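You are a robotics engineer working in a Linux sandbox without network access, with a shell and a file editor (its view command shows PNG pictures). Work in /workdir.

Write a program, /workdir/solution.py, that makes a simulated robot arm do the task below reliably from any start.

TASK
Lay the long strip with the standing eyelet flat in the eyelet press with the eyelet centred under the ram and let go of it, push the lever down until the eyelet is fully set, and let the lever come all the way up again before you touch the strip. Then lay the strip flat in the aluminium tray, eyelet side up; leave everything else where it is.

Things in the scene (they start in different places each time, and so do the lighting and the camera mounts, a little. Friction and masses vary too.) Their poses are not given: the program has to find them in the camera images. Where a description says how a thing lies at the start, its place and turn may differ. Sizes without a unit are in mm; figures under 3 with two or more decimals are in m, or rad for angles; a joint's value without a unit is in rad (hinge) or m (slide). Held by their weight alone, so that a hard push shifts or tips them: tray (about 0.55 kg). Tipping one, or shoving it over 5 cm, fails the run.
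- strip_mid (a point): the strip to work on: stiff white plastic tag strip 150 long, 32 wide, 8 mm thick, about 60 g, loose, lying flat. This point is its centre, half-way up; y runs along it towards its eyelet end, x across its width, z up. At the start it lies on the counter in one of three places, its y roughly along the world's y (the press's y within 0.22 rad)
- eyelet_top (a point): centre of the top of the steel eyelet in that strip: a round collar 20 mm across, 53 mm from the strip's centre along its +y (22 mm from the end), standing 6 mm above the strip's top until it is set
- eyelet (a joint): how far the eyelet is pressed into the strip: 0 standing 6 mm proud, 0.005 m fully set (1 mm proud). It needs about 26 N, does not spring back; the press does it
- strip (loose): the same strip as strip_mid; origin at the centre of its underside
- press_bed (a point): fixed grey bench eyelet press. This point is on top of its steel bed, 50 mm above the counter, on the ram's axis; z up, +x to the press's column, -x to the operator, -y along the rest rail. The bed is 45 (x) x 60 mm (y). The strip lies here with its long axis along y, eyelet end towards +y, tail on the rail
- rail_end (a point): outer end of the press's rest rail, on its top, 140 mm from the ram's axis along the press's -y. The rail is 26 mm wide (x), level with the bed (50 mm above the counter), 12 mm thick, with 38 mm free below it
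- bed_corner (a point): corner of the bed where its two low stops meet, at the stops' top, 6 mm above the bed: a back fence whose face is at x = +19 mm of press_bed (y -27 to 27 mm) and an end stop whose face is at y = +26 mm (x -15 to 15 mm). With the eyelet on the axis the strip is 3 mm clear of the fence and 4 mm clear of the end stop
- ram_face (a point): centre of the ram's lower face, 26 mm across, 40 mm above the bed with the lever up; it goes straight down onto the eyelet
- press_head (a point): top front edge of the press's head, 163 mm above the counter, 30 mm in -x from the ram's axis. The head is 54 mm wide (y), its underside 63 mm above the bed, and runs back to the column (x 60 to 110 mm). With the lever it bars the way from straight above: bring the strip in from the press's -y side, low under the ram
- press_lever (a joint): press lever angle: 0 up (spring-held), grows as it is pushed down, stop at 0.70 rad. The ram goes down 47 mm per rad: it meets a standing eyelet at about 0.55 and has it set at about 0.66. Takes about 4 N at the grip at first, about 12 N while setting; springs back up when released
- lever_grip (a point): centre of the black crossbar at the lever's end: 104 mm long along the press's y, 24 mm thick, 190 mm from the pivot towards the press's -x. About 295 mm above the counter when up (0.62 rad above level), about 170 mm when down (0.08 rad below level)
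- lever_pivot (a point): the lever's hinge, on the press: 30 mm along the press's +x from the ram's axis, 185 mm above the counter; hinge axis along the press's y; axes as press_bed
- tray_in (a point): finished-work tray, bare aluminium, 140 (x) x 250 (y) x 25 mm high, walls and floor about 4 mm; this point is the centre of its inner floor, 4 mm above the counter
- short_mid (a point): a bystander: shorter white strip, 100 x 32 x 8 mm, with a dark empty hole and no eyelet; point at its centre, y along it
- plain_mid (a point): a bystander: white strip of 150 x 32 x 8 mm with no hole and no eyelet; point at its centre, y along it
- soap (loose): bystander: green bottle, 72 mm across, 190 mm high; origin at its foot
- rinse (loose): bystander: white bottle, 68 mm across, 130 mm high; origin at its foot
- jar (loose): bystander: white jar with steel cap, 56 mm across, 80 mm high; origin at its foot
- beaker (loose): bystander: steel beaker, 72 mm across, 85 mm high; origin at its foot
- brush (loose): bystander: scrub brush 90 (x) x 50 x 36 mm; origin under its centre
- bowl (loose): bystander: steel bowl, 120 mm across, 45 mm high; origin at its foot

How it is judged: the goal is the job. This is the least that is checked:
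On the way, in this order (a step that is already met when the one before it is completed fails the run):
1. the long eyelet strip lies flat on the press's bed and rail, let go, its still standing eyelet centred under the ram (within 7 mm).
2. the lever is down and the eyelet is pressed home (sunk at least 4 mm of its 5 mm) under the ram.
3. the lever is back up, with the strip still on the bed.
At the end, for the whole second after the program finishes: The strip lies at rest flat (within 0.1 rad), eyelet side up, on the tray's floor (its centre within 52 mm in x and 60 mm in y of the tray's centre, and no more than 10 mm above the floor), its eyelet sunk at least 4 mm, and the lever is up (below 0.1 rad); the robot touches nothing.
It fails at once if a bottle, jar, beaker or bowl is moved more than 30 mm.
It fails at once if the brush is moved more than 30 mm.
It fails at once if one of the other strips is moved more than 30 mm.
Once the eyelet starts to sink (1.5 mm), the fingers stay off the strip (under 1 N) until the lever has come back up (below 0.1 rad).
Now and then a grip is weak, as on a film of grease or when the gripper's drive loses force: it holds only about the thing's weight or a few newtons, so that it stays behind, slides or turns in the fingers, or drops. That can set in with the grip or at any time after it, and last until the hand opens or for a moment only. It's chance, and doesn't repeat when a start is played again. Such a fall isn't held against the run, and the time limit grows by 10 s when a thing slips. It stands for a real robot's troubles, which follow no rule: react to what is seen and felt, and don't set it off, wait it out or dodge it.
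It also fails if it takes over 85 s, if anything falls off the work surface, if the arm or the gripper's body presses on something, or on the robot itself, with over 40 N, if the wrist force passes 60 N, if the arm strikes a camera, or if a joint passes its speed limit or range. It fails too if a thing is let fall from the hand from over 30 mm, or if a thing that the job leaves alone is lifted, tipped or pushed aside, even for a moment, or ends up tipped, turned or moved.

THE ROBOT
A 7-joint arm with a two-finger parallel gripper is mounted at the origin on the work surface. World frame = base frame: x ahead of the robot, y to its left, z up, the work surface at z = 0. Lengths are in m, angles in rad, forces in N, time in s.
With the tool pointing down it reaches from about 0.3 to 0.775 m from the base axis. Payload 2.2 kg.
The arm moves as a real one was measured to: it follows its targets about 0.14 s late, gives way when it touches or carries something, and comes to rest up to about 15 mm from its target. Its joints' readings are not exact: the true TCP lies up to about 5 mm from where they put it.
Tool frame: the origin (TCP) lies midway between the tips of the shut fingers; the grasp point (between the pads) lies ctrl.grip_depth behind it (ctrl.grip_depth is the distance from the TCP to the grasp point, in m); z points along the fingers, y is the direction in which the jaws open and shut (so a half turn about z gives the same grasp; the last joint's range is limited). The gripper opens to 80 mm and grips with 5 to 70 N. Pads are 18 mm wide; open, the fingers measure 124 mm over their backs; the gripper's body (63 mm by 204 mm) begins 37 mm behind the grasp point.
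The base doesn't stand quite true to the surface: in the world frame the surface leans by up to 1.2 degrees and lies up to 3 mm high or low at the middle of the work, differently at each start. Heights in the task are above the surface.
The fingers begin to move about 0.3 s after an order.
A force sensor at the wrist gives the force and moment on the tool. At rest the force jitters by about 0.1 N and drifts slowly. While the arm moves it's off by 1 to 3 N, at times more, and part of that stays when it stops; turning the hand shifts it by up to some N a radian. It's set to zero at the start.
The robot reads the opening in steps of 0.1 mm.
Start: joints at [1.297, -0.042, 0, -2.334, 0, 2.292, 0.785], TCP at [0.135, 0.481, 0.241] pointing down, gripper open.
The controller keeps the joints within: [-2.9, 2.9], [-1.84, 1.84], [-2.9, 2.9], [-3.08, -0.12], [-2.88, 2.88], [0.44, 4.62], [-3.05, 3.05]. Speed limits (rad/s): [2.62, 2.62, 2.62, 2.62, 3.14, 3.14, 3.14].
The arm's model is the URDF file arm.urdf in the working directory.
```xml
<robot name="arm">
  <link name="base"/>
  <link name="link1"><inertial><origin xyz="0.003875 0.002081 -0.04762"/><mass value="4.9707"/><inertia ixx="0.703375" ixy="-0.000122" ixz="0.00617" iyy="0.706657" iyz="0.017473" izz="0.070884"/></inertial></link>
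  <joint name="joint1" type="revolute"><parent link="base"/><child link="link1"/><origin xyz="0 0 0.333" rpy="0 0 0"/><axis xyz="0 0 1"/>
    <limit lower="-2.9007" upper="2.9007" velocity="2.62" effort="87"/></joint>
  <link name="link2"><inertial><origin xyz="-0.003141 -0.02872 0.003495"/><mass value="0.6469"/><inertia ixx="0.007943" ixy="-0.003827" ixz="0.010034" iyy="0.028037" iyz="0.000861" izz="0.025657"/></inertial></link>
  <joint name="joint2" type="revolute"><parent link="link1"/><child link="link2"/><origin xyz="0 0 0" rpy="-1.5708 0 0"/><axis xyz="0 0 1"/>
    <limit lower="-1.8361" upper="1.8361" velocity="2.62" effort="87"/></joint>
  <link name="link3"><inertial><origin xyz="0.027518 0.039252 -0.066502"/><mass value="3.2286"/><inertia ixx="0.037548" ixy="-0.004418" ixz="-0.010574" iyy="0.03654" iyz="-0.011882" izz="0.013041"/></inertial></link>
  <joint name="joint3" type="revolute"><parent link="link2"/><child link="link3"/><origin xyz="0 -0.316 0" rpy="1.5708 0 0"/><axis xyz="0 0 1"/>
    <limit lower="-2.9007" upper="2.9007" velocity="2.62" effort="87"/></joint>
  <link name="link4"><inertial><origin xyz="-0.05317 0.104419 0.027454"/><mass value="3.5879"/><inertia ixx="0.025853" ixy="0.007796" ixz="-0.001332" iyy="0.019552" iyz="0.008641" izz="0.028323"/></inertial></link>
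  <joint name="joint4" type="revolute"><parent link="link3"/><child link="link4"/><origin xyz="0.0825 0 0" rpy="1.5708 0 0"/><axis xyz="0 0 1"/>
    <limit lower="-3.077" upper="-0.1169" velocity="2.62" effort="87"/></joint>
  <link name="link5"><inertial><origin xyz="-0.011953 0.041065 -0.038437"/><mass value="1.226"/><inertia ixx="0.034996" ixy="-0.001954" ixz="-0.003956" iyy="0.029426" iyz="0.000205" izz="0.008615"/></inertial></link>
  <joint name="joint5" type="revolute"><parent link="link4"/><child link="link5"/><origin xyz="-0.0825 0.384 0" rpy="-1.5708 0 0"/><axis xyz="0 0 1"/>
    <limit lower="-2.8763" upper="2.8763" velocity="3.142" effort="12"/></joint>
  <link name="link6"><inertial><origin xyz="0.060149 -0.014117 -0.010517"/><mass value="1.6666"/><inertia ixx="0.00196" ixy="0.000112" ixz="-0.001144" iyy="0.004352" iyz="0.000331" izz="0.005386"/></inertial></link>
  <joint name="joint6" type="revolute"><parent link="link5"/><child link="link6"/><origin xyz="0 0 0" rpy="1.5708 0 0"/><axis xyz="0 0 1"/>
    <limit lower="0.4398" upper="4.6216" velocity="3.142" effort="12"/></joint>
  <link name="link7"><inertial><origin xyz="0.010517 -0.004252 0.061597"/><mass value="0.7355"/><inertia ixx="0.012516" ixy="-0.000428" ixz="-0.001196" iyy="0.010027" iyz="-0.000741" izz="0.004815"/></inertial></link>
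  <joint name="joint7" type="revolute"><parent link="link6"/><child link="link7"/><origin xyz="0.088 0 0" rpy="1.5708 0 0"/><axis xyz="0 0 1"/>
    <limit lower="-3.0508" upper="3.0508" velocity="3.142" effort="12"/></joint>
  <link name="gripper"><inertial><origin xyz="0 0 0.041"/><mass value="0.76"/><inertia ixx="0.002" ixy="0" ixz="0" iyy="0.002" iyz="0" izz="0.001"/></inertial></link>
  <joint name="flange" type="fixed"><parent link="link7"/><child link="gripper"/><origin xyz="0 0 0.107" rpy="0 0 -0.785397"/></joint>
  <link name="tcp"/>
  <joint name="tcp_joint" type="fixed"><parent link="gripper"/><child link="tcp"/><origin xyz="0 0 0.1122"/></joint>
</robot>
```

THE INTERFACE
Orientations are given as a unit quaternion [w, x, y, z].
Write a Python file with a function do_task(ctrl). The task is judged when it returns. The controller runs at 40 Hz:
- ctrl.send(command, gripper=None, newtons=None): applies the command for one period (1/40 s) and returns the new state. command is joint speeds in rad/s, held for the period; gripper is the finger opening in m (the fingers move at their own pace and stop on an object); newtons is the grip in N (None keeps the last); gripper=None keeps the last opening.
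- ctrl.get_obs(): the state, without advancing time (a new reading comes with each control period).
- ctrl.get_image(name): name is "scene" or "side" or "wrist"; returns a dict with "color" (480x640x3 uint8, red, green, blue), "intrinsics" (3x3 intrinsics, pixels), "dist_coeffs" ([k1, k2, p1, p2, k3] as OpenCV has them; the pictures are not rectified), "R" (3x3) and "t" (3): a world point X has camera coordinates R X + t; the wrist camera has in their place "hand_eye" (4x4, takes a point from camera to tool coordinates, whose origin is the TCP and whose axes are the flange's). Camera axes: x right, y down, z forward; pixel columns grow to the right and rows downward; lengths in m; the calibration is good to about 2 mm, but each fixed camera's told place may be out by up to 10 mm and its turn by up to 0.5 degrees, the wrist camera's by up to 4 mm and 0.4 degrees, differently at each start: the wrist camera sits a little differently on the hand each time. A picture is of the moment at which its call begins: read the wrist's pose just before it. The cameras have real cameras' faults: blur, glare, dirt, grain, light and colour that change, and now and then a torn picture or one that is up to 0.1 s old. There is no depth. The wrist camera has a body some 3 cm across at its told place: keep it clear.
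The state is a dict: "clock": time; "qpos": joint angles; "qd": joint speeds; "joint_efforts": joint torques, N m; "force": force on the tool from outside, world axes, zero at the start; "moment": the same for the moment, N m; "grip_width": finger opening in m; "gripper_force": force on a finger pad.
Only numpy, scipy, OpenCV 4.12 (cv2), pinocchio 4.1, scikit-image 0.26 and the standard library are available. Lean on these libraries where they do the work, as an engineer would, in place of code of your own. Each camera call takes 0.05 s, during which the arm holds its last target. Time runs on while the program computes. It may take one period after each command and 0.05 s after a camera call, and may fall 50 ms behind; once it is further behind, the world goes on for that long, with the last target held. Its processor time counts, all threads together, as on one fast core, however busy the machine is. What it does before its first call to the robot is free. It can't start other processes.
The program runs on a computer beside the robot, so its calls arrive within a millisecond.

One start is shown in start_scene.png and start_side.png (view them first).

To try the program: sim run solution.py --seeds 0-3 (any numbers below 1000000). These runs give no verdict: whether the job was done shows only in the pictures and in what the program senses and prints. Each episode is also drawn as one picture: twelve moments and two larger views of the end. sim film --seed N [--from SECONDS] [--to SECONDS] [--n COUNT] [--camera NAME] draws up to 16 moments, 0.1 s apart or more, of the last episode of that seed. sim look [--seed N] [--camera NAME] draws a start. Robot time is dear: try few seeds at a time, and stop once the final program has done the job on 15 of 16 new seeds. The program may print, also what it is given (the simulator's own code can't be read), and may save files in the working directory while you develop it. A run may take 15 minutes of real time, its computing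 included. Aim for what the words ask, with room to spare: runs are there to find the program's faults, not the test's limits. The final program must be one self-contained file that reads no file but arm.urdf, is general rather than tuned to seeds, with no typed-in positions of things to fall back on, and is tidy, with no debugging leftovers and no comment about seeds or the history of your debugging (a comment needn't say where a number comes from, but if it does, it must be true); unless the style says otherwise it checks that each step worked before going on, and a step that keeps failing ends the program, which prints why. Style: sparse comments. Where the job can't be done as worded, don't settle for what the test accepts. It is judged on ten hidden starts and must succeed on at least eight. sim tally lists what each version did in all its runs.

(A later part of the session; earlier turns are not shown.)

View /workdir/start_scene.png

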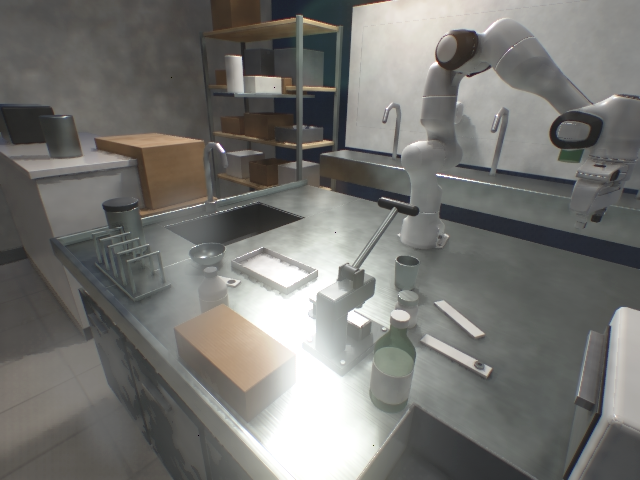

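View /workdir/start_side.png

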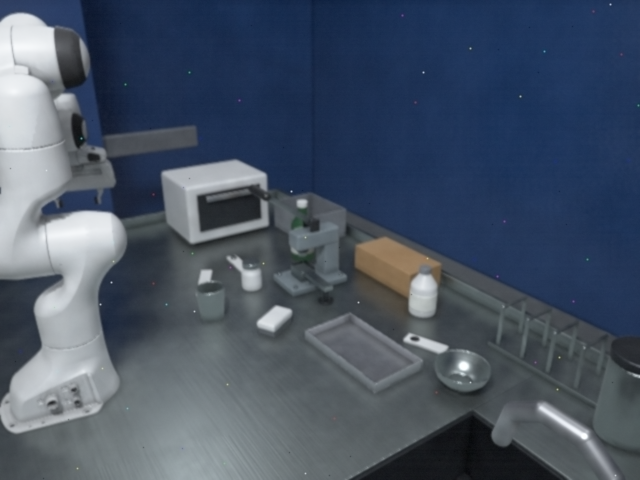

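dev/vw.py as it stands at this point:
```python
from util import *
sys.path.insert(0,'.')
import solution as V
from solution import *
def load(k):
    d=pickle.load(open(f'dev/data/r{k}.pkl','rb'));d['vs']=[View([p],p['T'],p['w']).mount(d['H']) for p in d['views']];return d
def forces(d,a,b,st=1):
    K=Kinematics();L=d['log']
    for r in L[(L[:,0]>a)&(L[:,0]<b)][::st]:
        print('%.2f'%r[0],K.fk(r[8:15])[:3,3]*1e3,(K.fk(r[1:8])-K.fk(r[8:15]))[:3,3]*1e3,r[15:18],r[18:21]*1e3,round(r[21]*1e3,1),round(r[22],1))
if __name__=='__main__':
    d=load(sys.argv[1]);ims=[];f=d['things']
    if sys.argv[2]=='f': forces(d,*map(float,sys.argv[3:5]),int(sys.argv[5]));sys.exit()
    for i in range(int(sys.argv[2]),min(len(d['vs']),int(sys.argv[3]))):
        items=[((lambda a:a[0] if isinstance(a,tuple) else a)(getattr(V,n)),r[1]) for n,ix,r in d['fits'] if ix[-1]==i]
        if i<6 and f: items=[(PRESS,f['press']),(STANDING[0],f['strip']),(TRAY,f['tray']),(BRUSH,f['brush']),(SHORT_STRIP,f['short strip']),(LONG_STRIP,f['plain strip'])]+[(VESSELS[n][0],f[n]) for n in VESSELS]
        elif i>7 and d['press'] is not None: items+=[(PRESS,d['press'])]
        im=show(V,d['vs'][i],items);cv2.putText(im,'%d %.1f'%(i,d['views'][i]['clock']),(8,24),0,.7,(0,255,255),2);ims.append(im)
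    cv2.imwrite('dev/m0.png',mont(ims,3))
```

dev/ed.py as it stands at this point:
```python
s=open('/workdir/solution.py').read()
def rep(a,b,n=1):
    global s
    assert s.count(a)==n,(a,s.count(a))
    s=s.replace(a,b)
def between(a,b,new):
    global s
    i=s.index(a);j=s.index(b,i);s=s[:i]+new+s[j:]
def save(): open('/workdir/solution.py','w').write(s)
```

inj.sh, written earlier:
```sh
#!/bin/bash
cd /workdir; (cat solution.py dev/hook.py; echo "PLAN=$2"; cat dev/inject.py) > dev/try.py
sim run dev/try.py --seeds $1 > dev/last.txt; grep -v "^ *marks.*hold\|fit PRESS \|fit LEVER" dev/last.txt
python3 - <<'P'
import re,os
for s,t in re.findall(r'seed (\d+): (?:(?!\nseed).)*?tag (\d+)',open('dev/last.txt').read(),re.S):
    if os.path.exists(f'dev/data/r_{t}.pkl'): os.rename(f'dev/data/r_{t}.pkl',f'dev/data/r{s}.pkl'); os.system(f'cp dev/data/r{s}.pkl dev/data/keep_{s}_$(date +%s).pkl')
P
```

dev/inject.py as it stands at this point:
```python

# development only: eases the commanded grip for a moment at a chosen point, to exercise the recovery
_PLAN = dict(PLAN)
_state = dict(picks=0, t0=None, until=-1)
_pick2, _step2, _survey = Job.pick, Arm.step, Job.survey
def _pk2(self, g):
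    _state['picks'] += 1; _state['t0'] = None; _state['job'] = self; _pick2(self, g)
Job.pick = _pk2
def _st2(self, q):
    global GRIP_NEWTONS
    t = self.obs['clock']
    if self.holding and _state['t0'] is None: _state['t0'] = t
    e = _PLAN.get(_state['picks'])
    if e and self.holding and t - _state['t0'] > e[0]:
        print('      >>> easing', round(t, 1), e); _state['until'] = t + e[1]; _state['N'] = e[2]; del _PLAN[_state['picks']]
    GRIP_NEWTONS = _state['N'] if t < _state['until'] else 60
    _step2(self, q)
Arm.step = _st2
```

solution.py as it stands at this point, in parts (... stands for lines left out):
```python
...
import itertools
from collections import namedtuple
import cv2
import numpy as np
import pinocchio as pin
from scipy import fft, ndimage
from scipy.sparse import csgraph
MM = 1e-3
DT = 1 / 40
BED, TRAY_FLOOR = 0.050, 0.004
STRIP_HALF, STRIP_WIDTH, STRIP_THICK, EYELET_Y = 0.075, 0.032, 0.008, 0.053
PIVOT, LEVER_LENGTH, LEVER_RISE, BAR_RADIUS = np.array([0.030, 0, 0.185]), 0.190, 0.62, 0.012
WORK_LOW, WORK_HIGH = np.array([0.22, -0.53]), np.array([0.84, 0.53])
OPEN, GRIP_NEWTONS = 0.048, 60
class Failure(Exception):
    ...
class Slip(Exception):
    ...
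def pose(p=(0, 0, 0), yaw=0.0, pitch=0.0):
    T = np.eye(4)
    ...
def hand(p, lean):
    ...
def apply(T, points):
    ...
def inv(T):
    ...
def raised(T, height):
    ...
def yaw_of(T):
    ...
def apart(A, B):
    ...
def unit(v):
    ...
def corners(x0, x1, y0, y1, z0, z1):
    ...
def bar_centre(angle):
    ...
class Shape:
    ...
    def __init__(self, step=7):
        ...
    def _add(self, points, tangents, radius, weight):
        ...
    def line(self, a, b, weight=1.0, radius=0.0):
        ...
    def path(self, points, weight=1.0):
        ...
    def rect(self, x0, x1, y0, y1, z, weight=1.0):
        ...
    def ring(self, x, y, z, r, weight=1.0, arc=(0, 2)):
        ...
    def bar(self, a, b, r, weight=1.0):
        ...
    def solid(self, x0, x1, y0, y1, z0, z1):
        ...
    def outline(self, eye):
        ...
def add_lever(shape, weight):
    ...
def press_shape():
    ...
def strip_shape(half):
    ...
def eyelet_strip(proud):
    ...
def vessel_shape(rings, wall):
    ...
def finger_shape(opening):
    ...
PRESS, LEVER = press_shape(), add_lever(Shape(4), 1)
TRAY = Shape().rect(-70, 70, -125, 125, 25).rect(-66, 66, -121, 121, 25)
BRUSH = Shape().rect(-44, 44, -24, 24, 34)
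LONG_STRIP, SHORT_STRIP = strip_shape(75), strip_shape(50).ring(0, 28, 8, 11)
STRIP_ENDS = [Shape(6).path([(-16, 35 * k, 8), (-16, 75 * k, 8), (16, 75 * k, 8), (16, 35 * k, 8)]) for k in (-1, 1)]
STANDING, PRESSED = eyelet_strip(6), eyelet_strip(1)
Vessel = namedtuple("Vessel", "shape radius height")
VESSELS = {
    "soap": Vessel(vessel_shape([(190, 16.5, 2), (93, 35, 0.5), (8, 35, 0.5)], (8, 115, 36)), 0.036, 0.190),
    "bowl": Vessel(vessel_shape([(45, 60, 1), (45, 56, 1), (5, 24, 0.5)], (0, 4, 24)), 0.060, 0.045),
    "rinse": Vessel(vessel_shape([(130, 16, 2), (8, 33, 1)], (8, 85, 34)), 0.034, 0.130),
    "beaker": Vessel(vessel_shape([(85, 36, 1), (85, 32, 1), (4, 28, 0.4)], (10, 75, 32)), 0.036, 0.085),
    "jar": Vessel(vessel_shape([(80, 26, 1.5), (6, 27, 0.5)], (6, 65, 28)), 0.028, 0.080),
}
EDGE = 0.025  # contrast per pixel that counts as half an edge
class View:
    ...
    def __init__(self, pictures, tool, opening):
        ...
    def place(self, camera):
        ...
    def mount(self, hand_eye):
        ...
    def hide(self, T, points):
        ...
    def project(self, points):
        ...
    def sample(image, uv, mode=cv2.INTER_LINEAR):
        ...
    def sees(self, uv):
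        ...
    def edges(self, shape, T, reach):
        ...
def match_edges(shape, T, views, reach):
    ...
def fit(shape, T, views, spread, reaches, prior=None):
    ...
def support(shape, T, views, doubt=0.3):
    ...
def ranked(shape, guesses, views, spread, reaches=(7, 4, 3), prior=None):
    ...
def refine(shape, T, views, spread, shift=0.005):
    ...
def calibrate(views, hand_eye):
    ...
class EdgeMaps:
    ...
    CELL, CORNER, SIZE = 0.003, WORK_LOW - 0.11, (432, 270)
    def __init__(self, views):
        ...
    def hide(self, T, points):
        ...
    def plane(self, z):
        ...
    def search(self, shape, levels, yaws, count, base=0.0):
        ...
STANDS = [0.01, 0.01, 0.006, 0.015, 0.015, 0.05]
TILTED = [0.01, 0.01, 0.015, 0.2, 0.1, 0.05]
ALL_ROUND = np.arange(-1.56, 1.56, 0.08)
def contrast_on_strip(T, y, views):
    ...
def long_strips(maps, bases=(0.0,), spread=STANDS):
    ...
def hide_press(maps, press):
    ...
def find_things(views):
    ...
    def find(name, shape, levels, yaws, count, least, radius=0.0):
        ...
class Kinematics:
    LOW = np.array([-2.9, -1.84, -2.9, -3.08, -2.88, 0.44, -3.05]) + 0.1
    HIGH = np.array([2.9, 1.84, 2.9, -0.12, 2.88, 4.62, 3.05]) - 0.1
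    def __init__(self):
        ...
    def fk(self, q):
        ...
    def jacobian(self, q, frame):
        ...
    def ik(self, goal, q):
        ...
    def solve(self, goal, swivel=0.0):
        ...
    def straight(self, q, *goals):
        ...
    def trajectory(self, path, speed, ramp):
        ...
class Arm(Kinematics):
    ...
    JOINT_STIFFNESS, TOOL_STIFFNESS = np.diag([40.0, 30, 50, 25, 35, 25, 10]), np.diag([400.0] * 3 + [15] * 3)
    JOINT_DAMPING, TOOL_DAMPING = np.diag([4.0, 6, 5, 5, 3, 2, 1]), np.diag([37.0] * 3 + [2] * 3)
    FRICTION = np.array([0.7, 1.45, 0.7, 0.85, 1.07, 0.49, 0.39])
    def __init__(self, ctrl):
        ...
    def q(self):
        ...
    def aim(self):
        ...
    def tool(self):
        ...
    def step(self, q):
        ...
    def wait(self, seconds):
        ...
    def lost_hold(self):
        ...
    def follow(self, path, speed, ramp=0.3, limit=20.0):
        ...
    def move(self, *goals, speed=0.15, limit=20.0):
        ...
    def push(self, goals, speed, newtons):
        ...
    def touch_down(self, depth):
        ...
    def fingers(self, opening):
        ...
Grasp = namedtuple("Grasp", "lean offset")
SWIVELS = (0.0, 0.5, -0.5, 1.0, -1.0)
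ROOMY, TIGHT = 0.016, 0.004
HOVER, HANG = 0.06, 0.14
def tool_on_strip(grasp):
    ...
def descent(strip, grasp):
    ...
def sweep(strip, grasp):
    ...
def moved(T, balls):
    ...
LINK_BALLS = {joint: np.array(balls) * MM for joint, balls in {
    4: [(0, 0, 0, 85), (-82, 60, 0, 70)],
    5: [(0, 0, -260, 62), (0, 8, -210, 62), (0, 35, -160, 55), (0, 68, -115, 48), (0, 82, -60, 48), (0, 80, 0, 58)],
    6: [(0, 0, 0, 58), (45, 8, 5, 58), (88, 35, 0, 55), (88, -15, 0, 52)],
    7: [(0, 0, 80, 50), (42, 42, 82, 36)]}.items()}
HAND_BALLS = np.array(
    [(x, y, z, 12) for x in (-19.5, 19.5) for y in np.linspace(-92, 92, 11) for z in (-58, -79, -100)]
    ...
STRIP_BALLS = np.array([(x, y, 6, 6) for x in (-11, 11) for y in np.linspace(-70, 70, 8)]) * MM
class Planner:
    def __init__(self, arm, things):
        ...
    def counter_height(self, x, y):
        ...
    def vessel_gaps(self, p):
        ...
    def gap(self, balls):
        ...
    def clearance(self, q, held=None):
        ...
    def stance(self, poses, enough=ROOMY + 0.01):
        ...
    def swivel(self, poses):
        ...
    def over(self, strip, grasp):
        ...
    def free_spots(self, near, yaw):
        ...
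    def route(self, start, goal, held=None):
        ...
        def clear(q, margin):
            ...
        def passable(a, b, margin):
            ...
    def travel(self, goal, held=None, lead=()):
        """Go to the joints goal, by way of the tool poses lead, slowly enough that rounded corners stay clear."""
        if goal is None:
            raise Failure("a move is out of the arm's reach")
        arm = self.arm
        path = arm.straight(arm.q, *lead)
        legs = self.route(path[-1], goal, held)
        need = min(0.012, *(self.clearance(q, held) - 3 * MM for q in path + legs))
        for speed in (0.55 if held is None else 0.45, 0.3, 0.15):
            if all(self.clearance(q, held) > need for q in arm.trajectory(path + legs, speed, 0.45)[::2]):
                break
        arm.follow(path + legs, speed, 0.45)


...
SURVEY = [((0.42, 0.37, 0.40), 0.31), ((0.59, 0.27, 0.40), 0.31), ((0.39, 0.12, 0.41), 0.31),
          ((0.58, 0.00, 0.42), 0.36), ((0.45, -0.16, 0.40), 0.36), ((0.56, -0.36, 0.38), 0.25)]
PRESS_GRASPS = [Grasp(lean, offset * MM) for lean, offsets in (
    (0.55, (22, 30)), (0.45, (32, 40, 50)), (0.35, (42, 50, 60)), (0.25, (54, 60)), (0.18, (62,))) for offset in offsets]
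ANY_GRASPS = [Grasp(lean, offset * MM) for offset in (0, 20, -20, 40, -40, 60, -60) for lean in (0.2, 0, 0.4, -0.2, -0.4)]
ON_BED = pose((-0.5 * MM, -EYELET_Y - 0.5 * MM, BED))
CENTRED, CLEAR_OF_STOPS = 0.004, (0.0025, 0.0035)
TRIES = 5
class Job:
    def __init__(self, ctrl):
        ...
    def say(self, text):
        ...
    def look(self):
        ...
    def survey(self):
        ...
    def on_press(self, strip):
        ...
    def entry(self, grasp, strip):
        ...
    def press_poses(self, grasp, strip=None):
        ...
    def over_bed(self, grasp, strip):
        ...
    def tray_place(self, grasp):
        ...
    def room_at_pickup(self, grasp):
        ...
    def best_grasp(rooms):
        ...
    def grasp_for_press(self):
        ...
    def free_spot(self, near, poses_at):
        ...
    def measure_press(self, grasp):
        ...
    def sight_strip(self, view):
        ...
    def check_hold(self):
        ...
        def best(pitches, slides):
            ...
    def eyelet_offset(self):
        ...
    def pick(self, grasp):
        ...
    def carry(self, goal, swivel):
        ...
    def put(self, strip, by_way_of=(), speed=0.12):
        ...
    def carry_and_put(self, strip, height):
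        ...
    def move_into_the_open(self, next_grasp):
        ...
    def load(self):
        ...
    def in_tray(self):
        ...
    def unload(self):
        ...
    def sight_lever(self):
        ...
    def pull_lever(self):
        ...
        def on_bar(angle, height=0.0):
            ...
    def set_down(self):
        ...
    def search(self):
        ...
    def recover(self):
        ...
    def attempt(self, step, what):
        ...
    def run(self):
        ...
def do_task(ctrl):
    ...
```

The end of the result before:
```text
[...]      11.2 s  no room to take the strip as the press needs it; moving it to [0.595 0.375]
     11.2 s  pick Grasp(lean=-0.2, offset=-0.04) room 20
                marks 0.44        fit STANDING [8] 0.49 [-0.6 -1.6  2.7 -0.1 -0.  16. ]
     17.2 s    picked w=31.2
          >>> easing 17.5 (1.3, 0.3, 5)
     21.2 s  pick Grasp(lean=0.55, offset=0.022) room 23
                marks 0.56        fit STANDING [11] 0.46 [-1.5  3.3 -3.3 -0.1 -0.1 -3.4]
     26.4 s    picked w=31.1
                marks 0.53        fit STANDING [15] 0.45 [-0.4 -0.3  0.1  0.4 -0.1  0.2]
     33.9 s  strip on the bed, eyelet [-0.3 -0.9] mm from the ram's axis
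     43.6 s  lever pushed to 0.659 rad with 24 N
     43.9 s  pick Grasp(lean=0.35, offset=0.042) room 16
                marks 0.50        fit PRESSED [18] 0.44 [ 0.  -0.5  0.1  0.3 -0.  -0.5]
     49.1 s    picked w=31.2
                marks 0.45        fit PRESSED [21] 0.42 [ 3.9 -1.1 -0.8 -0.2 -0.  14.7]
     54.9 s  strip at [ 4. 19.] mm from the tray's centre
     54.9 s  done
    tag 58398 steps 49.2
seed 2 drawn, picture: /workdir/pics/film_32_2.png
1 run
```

```bash
cd /workdir; sim film --seed 6 --from 18.6 --to 26 --n 16 --camera side; sim film --seed 6 --from 50.4 --to 59.6 --n 16 --camera side; python3 dev/vw.py 6 f 22 25.2 5;python3 dev/vw.py 2 f 17.4 20.5 5; python3 dev/vw.py 2 8 12; ls -t pics | head -3
```

```text
picture: /workdir/pics/part_2_6.png
picture: /workdir/pics/part_3_6.png
22.01 [ 368.  -181.7   50.9] [ 0.3 -0.8 -1.8] [-1.   2.3  5.8] [396.6 -50.7   6.8] 31.2 60.0
22.13 [ 367.9 -185.5   41.7] [ 0.2 -0.3 -2. ] [-1.6 -0.1  6.1] [301.8  23.4  68.1] 31.2 60.0
22.26 [ 368.  -188.6   32.3] [-0.  -0.2 -2.1] [-1.   0.3  5.7] [295.  -91.1 -44.9] 31.3 60.0
22.38 [ 367.8 -190.9   22.7] [-0.  -0.2 -1.5] [0.  0.2 5.4] [354.6 -78.9 -67.6] 31.3 60.0
22.51 [ 367.8 -192.    17. ] [-0.1  0.   0.9] [-1.2 -0.3  5.2] [143.8 -43.1  -7.9] 31.3 60.0
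22.63 [ 367.9 -192.1   17.1] [-0.1  0.2  0.7] [-1.8  1.5  5.2] [435.9  35.4  46.1] 31.3 60.0
22.76 [ 367.9 -192.1   17.1] [-0.1  0.2  0.3] [-1.6  1.6  5.2] [481.7  41.8  57.3] 31.3 60.0
22.88 [ 367.8 -192.1   16.5] [-0.   0.2 -1.2] [-0.5  1.7  6. ] [ 372.6 -147.7  -87.8] 31.3 60.0
23.01 [ 367.2 -192.4   14.2] [ 0.5  0.5 -1.1] [-0.6  1.1  6.6] [ 265.1 -118.1  -84.6] 31.3 60.0
23.13 [ 367.1 -192.7   11.3] [ 0.6  0.8 -0.5] [-1.7 -0.2  5.5] [244.2 -23.6  22.5] 31.3 60.0
23.26 [ 367.  -192.9    9. ] [ 0.7  0.9 -0.4] [-1.1 -0.8  6.2] [158.2  -7.4   3.1] 31.3 60.2
23.38 [ 367.3 -192.8    8.4] [ 0.4  0.9 -1.1] [-5.1 -0.8 11.6] [471.4 729.4 242.7] 31.3 62.0
23.51 [ 367.3 -192.8    8.4] [ 0.4  0.9 -0.5] [-4.9 -1.1 11.7] [403.  779.  268.2] 31.3 61.8
23.63 [ 367.3 -192.8    8.4] [ 0.4  0.9 -0. ] [-4.9 -1.2 11.7] [373.2 789.8 267.4] 31.3 61.8
23.76 [ 367.4 -192.7    8.4] [ 0.4  0.8 -0. ] [-5.2 -1.8 11.6] [253.  841.5 280.7] 31.3 61.6
23.88 [ 367.4 -192.7    8.4] [ 0.3  0.7 -0. ] [-5.3 -2.1 11.5] [174.8 878.7 287.4] 31.3 61.4
24.01 [ 367.7 -192.7    8.4] [ 0.1  0.7 -0. ] [ 1.6 -0.3  6.4] [-444.7 -430.8 -137.2] 33.5 2.5
24.13 [ 369.6 -191.1    8.7] [-1.9 -0.8 -0.3] [1.7 0.1 5.2] [-429.9 -450.  -146.3] 44.5 1.6
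24.26 [ 369.7 -191.     8.7] [-1.9 -1.  -0.1] [1.6 0.4 5.2] [-311.5 -490.9 -183.6] 47.7 1.7
24.38 [ 369.3 -191.2    9.8] [-1.5 -0.8  5. ] [-0.3  0.2  1.7] [-581.8  -57.2  -27.6] 48.0 0.0
24.51 [ 366.4 -191.2   17.1] [ 1.3 -0.7  5.7] [-1.7  1.1  1.4] [-482.1   65.2   34.3] 48.0 0.0
24.63 [ 367.8 -192.    22.4] [-0.1  0.   0.9] [-1.   2.   2.5] [-481.2   -8.7   16.6] 48.0 0.0
24.76 [ 368.  -192.    22.9] [-0.2  0.1  0.4] [-1.5  0.7  1.8] [-502.    16.7   12.9] 48.0 0.0
24.88 [ 367.6 -191.8   22.8] [ 0.1 -0.1  0.6] [-1.1  0.5  2. ] [-525.9   10.4    1.1] 48.0 0.0
25.01 [ 367.6 -191.8   22.8] [ 0.1 -0.1  0.6] [-1.3  0.7  2.1] [-516.8   15.6   14.1] 48.0 0.0
25.13 [ 367.8 -191.9   23.5] [-0.  -0.1  2.6] [-1.1  1.1  1.2] [-569.    35.9   16.8] 48.0 0.0
17.41 [632.8 323.3  51.9] [-0.5  2.3  2.8] [ 0.5 -0.1 -1.9] [247.3 -59.3  11.3] 31.2 60.0
17.53 [628.2 338.7  62. ] [-2.3  9.3  1.6] [ 2.4 -1.3  0.8] [  14.  -184.6   55.8] 31.2 60.0
17.66 [614.1 377.4  69.4] [-1.9  8.5 -2.7] [-2.1 -0.5  1.4] [396.5 -41.2  -9.9] 32.0 5.0
17.78 [601.9 407.8  66.3] [ 1.  -0.4 -0.3] [-2.6  3.8 -1.9] [702.4 112.2 -47.1] 32.0 5.0
17.91 [601.9 410.2  64.1] [-0.4  0.1  1.7] [ 0.3 -0.6 -0.6] [ 329.3 -135.7   20.9] 31.2 60.0
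18.03 [602.7 410.3  66.3] [-1.2 -0.  -0.5] [ 0.2 -0.9  0.5] [301.7 -92.   10.3] 31.2 60.0
18.32 [600.7 411.3  65.1] [ 0.8 -0.9  0.2] [ 0.5  0.5 -0.4] [336.1 -47.   -4.4] 31.2 60.0
18.44 [600.5 411.1  62.4] [ 1.3  0.3 -4.5] [-0.   0.8  1.6] [285.5 -36.7  -2. ] 31.2 60.0
18.57 [601.8 412.4  48.4] [ 0.5  1.  -4.9] [ 0.3  1.7 -1.4] [333.9 -83.   19.6] 31.2 60.0
18.69 [602.5 413.8  31. ] [ 0.   0.7 -2.2] [ 1.5 -0.4  0.6] [350.3 -76.7   8.8] 31.2 60.0
18.82 [602.6 415.   19.6] [-0.  -0.5 -0.1] [ 0.6  1.1 -1.5] [376.1 -73.2   6.5] 31.2 60.0
18.94 [602.6 415.2  18.7] [-0.1 -0.7 -0.2] [ 0.4  0.9 -0.1] [349.2 -91.7  16.6] 31.2 60.0
19.07 [602.5 415.1  18.6] [ 0.  -0.6 -0.2] [-0.3  0.  -0.8] [314.  -57.8  -1.8] 31.2 60.0
19.19 [602.2 414.9  18. ] [ 0.3 -0.4 -1.1] [ 0.1  0.3 -0.2] [327.8 -68.8  17.7] 31.2 60.0
19.32 [601.9 414.7  15.1] [ 0.7 -0.2 -0.4] [ 0.4  0.2 -0.6] [346.6 -67.6   9.3] 31.2 60.0
19.44 [601.8 414.6  12.5] [ 0.8 -0.  -0.1] [ 0.3  0.2 -1.3] [330.1 -49.8  -2.5] 31.2 60.0
19.57 [602.1 414.7  10.9] [ 0.4 -0.1 -0.8] [ 0.   0.2 -0.2] [255.5 -39.8   9.4] 31.2 60.0
19.69 [602.5 414.9  10.5] [-0.  -0.4 -2.6] [-1.3 -0.6  4.3] [-55.8 280.9 -56.1] 31.2 60.0
19.82 [602.7 414.9  10.5] [-0.2 -0.4 -2.1] [-0.3  0.   4.7] [ 35.6 154.5 -34.4] 31.2 60.0
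19.94 [602.7 414.9  10.5] [-0.2 -0.4 -0.4] [-0.4  0.2  4.6] [ 49.4 181.2 -32.8] 31.2 60.0
20.07 [602.7 414.9  10.5] [-0.2 -0.4  0. ] [-0.5  0.3  4.7] [ 67.2 200.8 -41.5] 31.2 60.0
20.19 [602.7 414.9  10.5] [-0.2 -0.4  0. ] [-0.6  0.4  4.2] [112.1 221.9 -48.7] 31.2 60.0
20.32 [602.7 414.9  10.5] [-0.2 -0.4  0. ] [-0.8  0.5  4.3] [143.5 239.2 -60.2] 31.2 60.0
20.44 [602.5 414.6  10.1] [-0.  -0.1  0.4] [-0.8  0.5  2.7] [287.7 146.2 -30.2] 35.2 1.2
part_3_6.png
part_2_6.png
film_32_2.png
```

View /workdir/pics/part_2_6.png

View /workdir/pics/part_3_6.png

View /workdir/dev/m0.png

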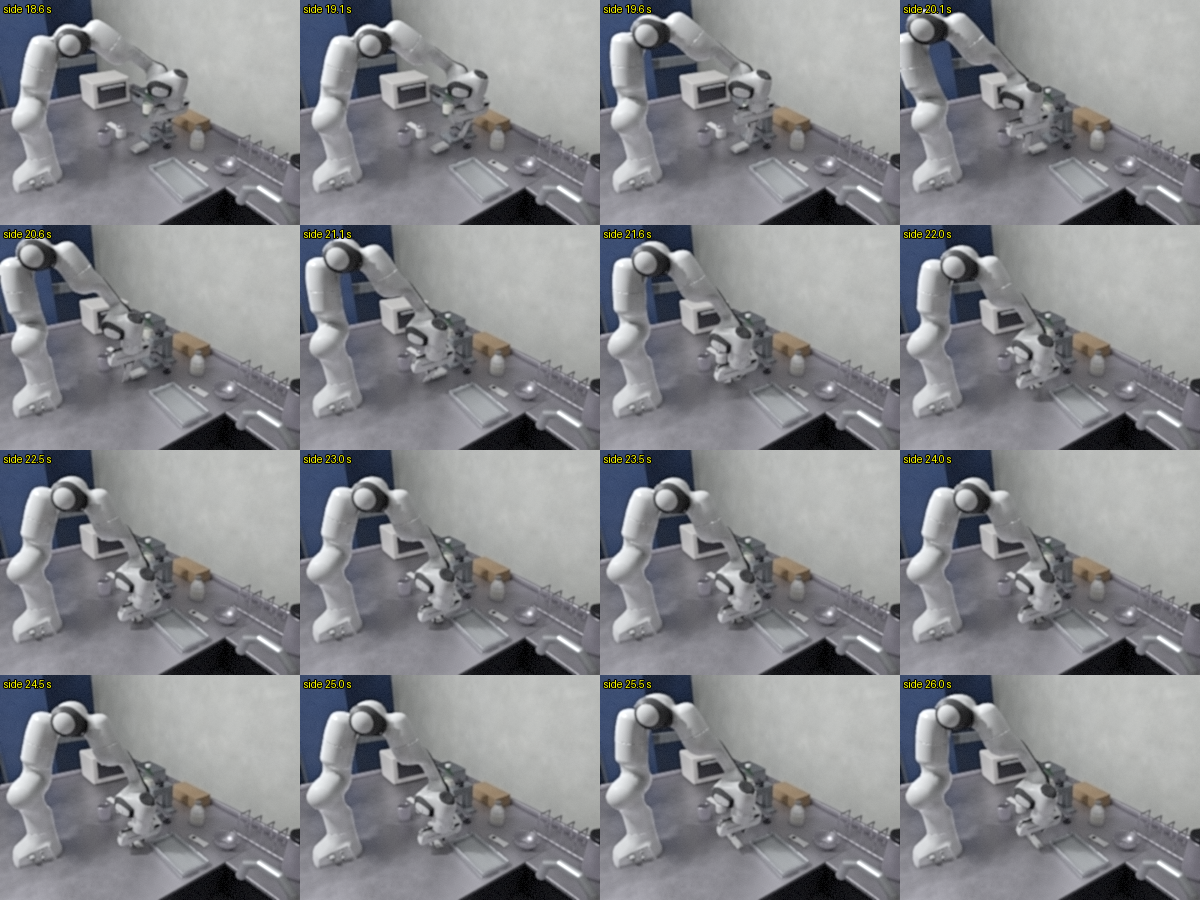

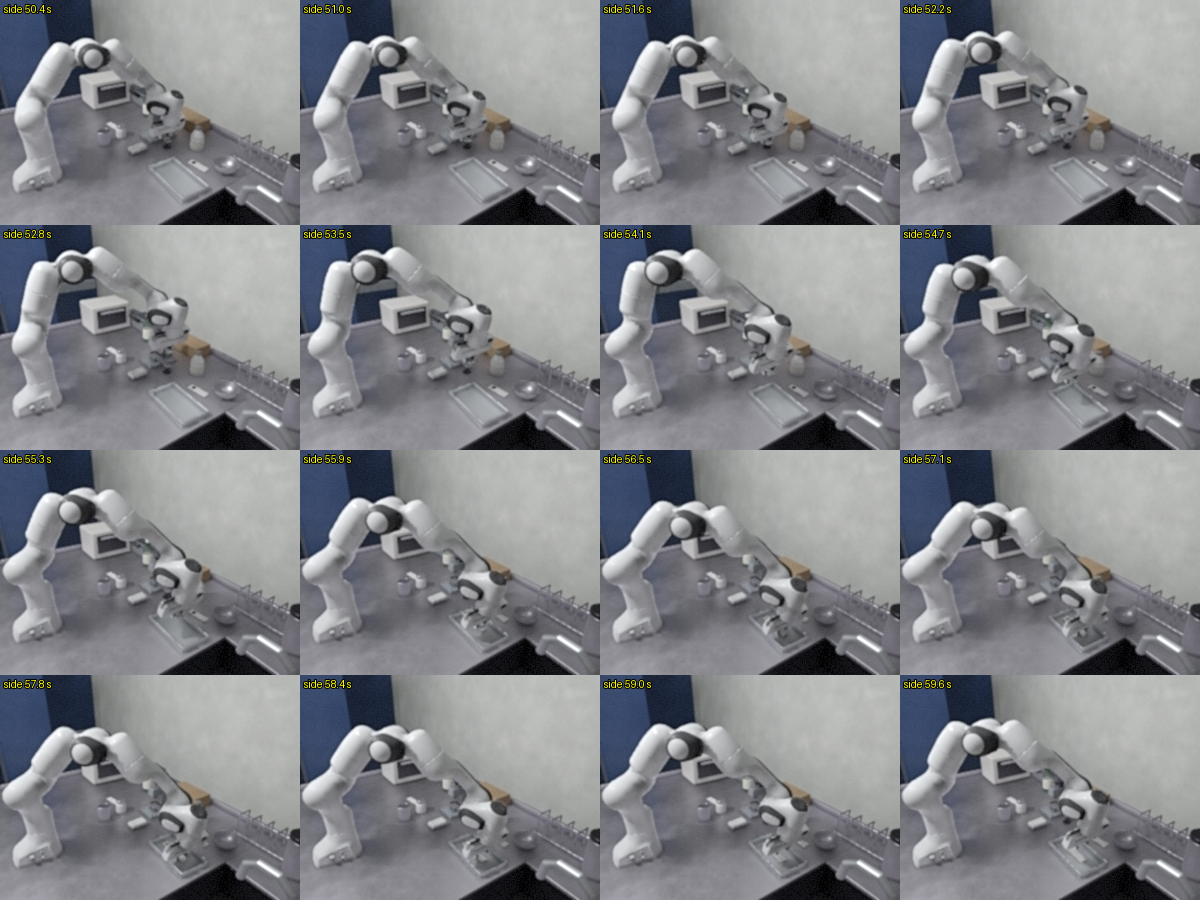

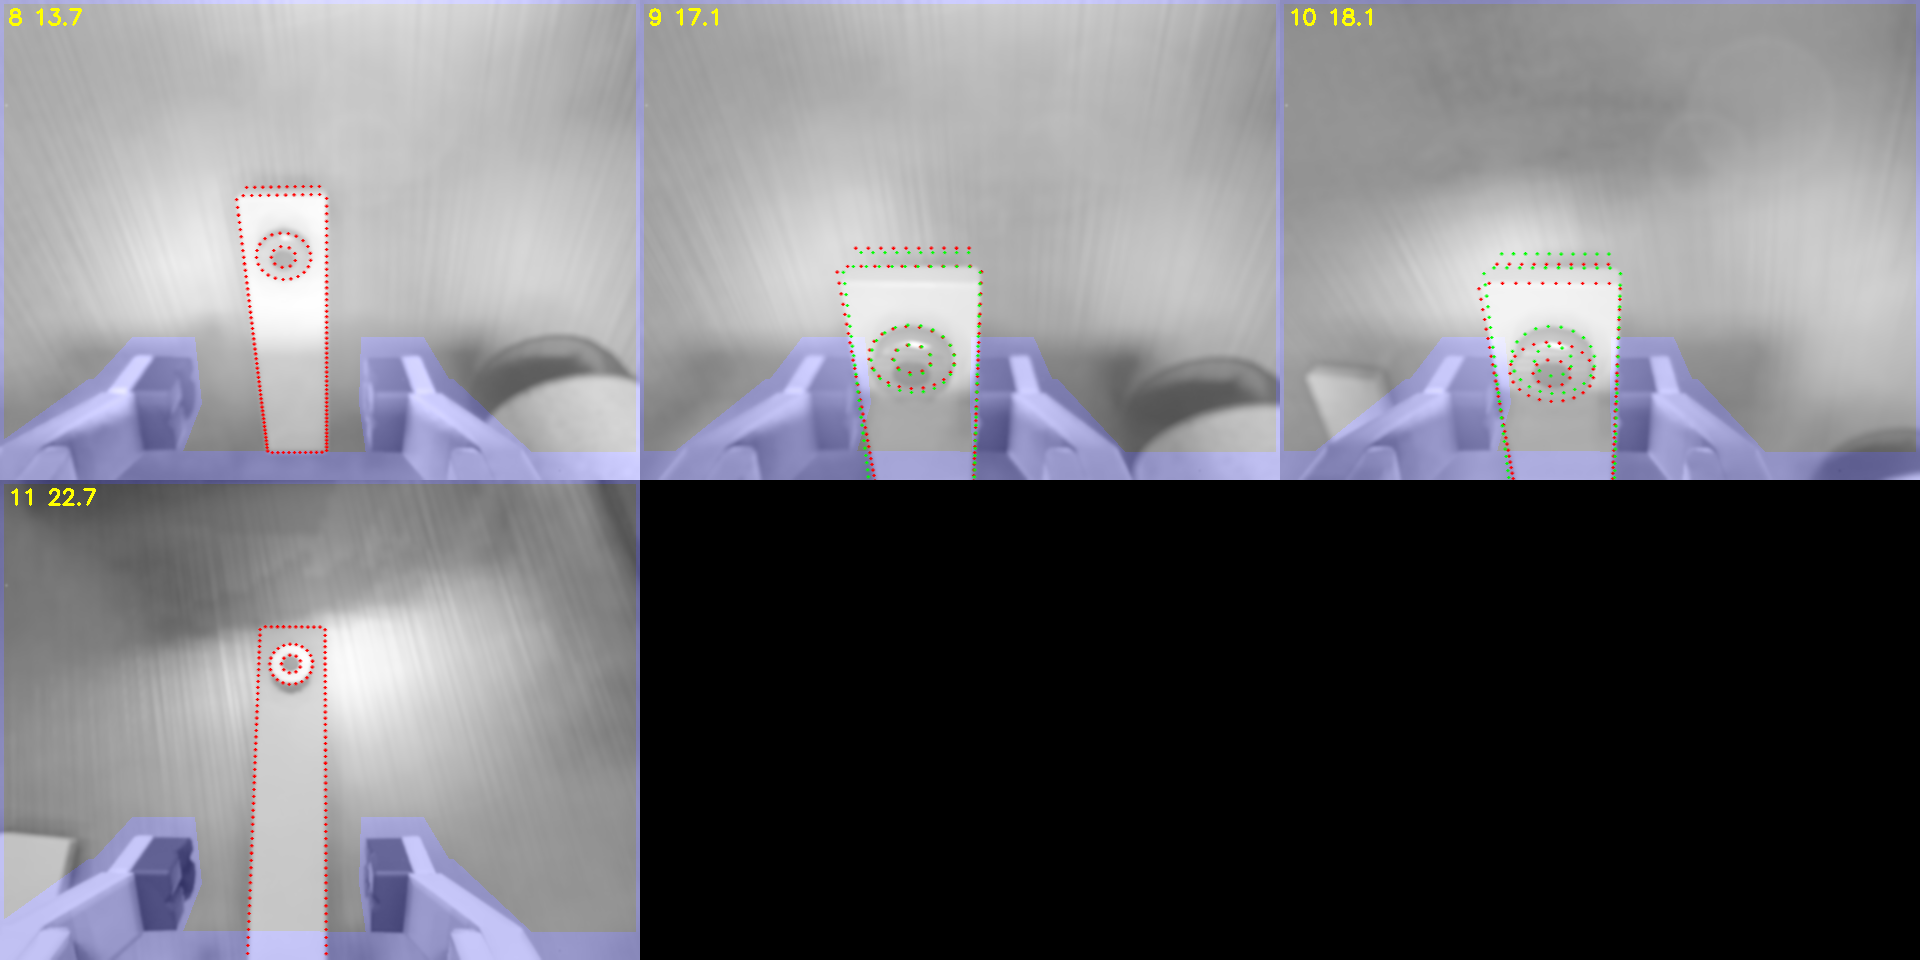

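```bash
cd /workdir; python3 - <<'E'
import sys;sys.path.insert(0,'dev')
from ed import *
rep('''        for speed in (0.55 if held is None else 0.45, 0.3, 0.15):
''','''        length = np.linalg.norm(np.diff([arm.fk(q)[:3, 3] for q in path + legs], axis=0), axis=1).sum()
        for speed in min(0.5 if held is None else 0.42, 0.12 + 0.7 * length) * np.array([1, 0.65, 0.35]):
''')
save()
s=open('dev/inject.py').read()
s=s.replace("    _step2(self, q)\n","    o = self.opening\n    if GRIP_NEWTONS < 0: GRIP_NEWTONS = 60; self.opening = .036\n    _step2(self, q)\n    self.opening = o\n")
open('dev/inject.py','w').write(s)
E
dev/inj.sh 9 "{1:(1.5,0.25,-1),3:(1.9,0.25,-1)}"; dev/inj.sh 10 "{1:(2.0,0.25,-1)}"
```

```text
seed 9: ran (65.02 s, 7.44 s of it while the program computed)
  peaks (forces smoothed over 0.04 s; joint_speed as a share of its limit): {'wrist_N': 25.74, 'joint_speed': 0.54}
  printed:
      7.3 s  found the press at [0.658 0.042], the strip at [ 0.556 -0.231] and the tray at [ 0.401 -0.217]
     11.9 s  pick Grasp(lean=0.35, offset=0.042) room 11
                marks 0.45        fit STANDING [8] 0.5 [-0.1  0.1  3.4  0.1 -0.   3.9]
     17.0 s  the strip has moved in the fingers
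          >>> easing 17.6 (1.5, 0.25, -1)
     18.3 s  the strip left the fingers
     21.8 s  pick Grasp(lean=0.45, offset=0.032) room 21
                marks 0.27        fit STANDING [10] 0.18 [  -4.2   -5.4   -0.2   -0.    -0.  -108.4]
                marks 0.35        fit STANDING [10] 0.32 [  -8.3   -7.4   -0.7   -0.1   -0.  -174.7]
     27.0 s    picked w=31.1
                marks 0.48        fit STANDING [14] 0.49 [ 0.1  0.  -0.   0.2 -0.1  0.1]
     33.5 s  strip on the bed, eyelet [-0.  -0.8] mm from the ram's axis
     43.4 s  lever pushed to 0.664 rad with 24 N
     43.6 s  pick Grasp(lean=0.45, offset=0.032) room 10
                marks 0.58        fit PRESSED [17] 0.53 [ 0.1  0.   0.   0.3 -0.   0.9]
     49.1 s    picked w=31.2
          >>> easing 49.6 (1.9, 0.25, -1)
     50.6 s  the strip left the fingers
     62.9 s  stopped: can't find the strip lying eyelet side up
    Traceback (most recent call last):
      File "/workdir/dev/try.py", line 1225, in do_task
        job.run()
        ~~~~~~~^^
      File "/workdir/dev/try.py", line 1183, in run
        self.attempt(self.unload, "lay the strip in the tray")
        ~~~~~~~~~~~~^^^^^^^^^^^^^^^^^^^^^^^^^^^^^^^^^^^^^^^^^^
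      File "/workdir/dev/try.py", line 1166, in attempt
        self.recover()
        ~~~~~~~~~~~~^^
      File "/workdir/dev/try.py", line 1159, in recover
        self.search()
        ~~~~~~~~~~~^^
      File "/workdir/dev/try.py", line 1145, in search
        raise Failure("can't find the strip lying eyelet side up")
    program.Failure: can't find the strip lying eyelet side up
    
    tag 59796 steps 53.8
seed 9 drawn, picture: /workdir/pics/film_33_9.png
1 run
seed 10: ran (24.02 s, 2.77 s of it while the program computed)
  peaks (forces smoothed over 0.04 s; joint_speed as a share of its limit): {'wrist_N': 6.24, 'joint_speed': 0.54}
  printed:
      7.3 s  found the press at [0.625 0.073], the strip at [0.501 0.37 ] and the tray at [ 0.423 -0.358]
     11.7 s  pick Grasp(lean=0.55, offset=0.022) room 20
                marks 0.67        fit STANDING [8] 0.54 [ 0.8  3.6  0.9 -0.6  0.   8.9]
     17.5 s    picked w=30.9
          >>> easing 18.6 (2.0, 0.25, -1)
     19.5 s  the strip left the fingers
     22.2 s  found the strip at [0.588 0.169 0.006]
     22.2 s  no room to take the strip as the press needs it; moving it to [0.47 0.35]
     22.2 s  pick Grasp(lean=0.2, offset=0.0) room -inf
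     22.2 s  stopped: no room for the hand at the strip
       if step():
           ~~~~^^
      File "/workdir/dev/try.py", line 1038, in load
        self.move_into_the_open(grasp)
        ~~~~~~~~~~~~~~~~~~~~~~~^^^^^^^
      File "/workdir/dev/try.py", line 1032, in move_into_the_open
        self.pick(grasp)
        ~~~~~~~~~^^^^^^^
      File "/workdir/dev/try.py", line 1241, in _pk2
        _state['picks'] += 1; _state['t0'] = None; _state['job'] = self; _pick2(self, g)
                                                                         ~~~~~~^^^^^^^^^
      File "/workdir/dev/try.py", line 1219, in _p
        self.say(f'pick {g} room {self.room_at_pickup(g)[0]*1e3:.0f}'); _pick(self, g); self.say(f'  picked w={self.arm.obs["grip_width"]*1e3:.1f}')
                                                                        ~~~~~^^^^^^^^^
      File "/workdir/dev/try.py", line 983, in pick
        raise Failure("no room for the hand at the strip")
    program.Failure: no room for the hand at the strip
    
    tag 66246 steps 18.8
seed 10 drawn, picture: /workdir/pics/film_34_10.png
1 run
```

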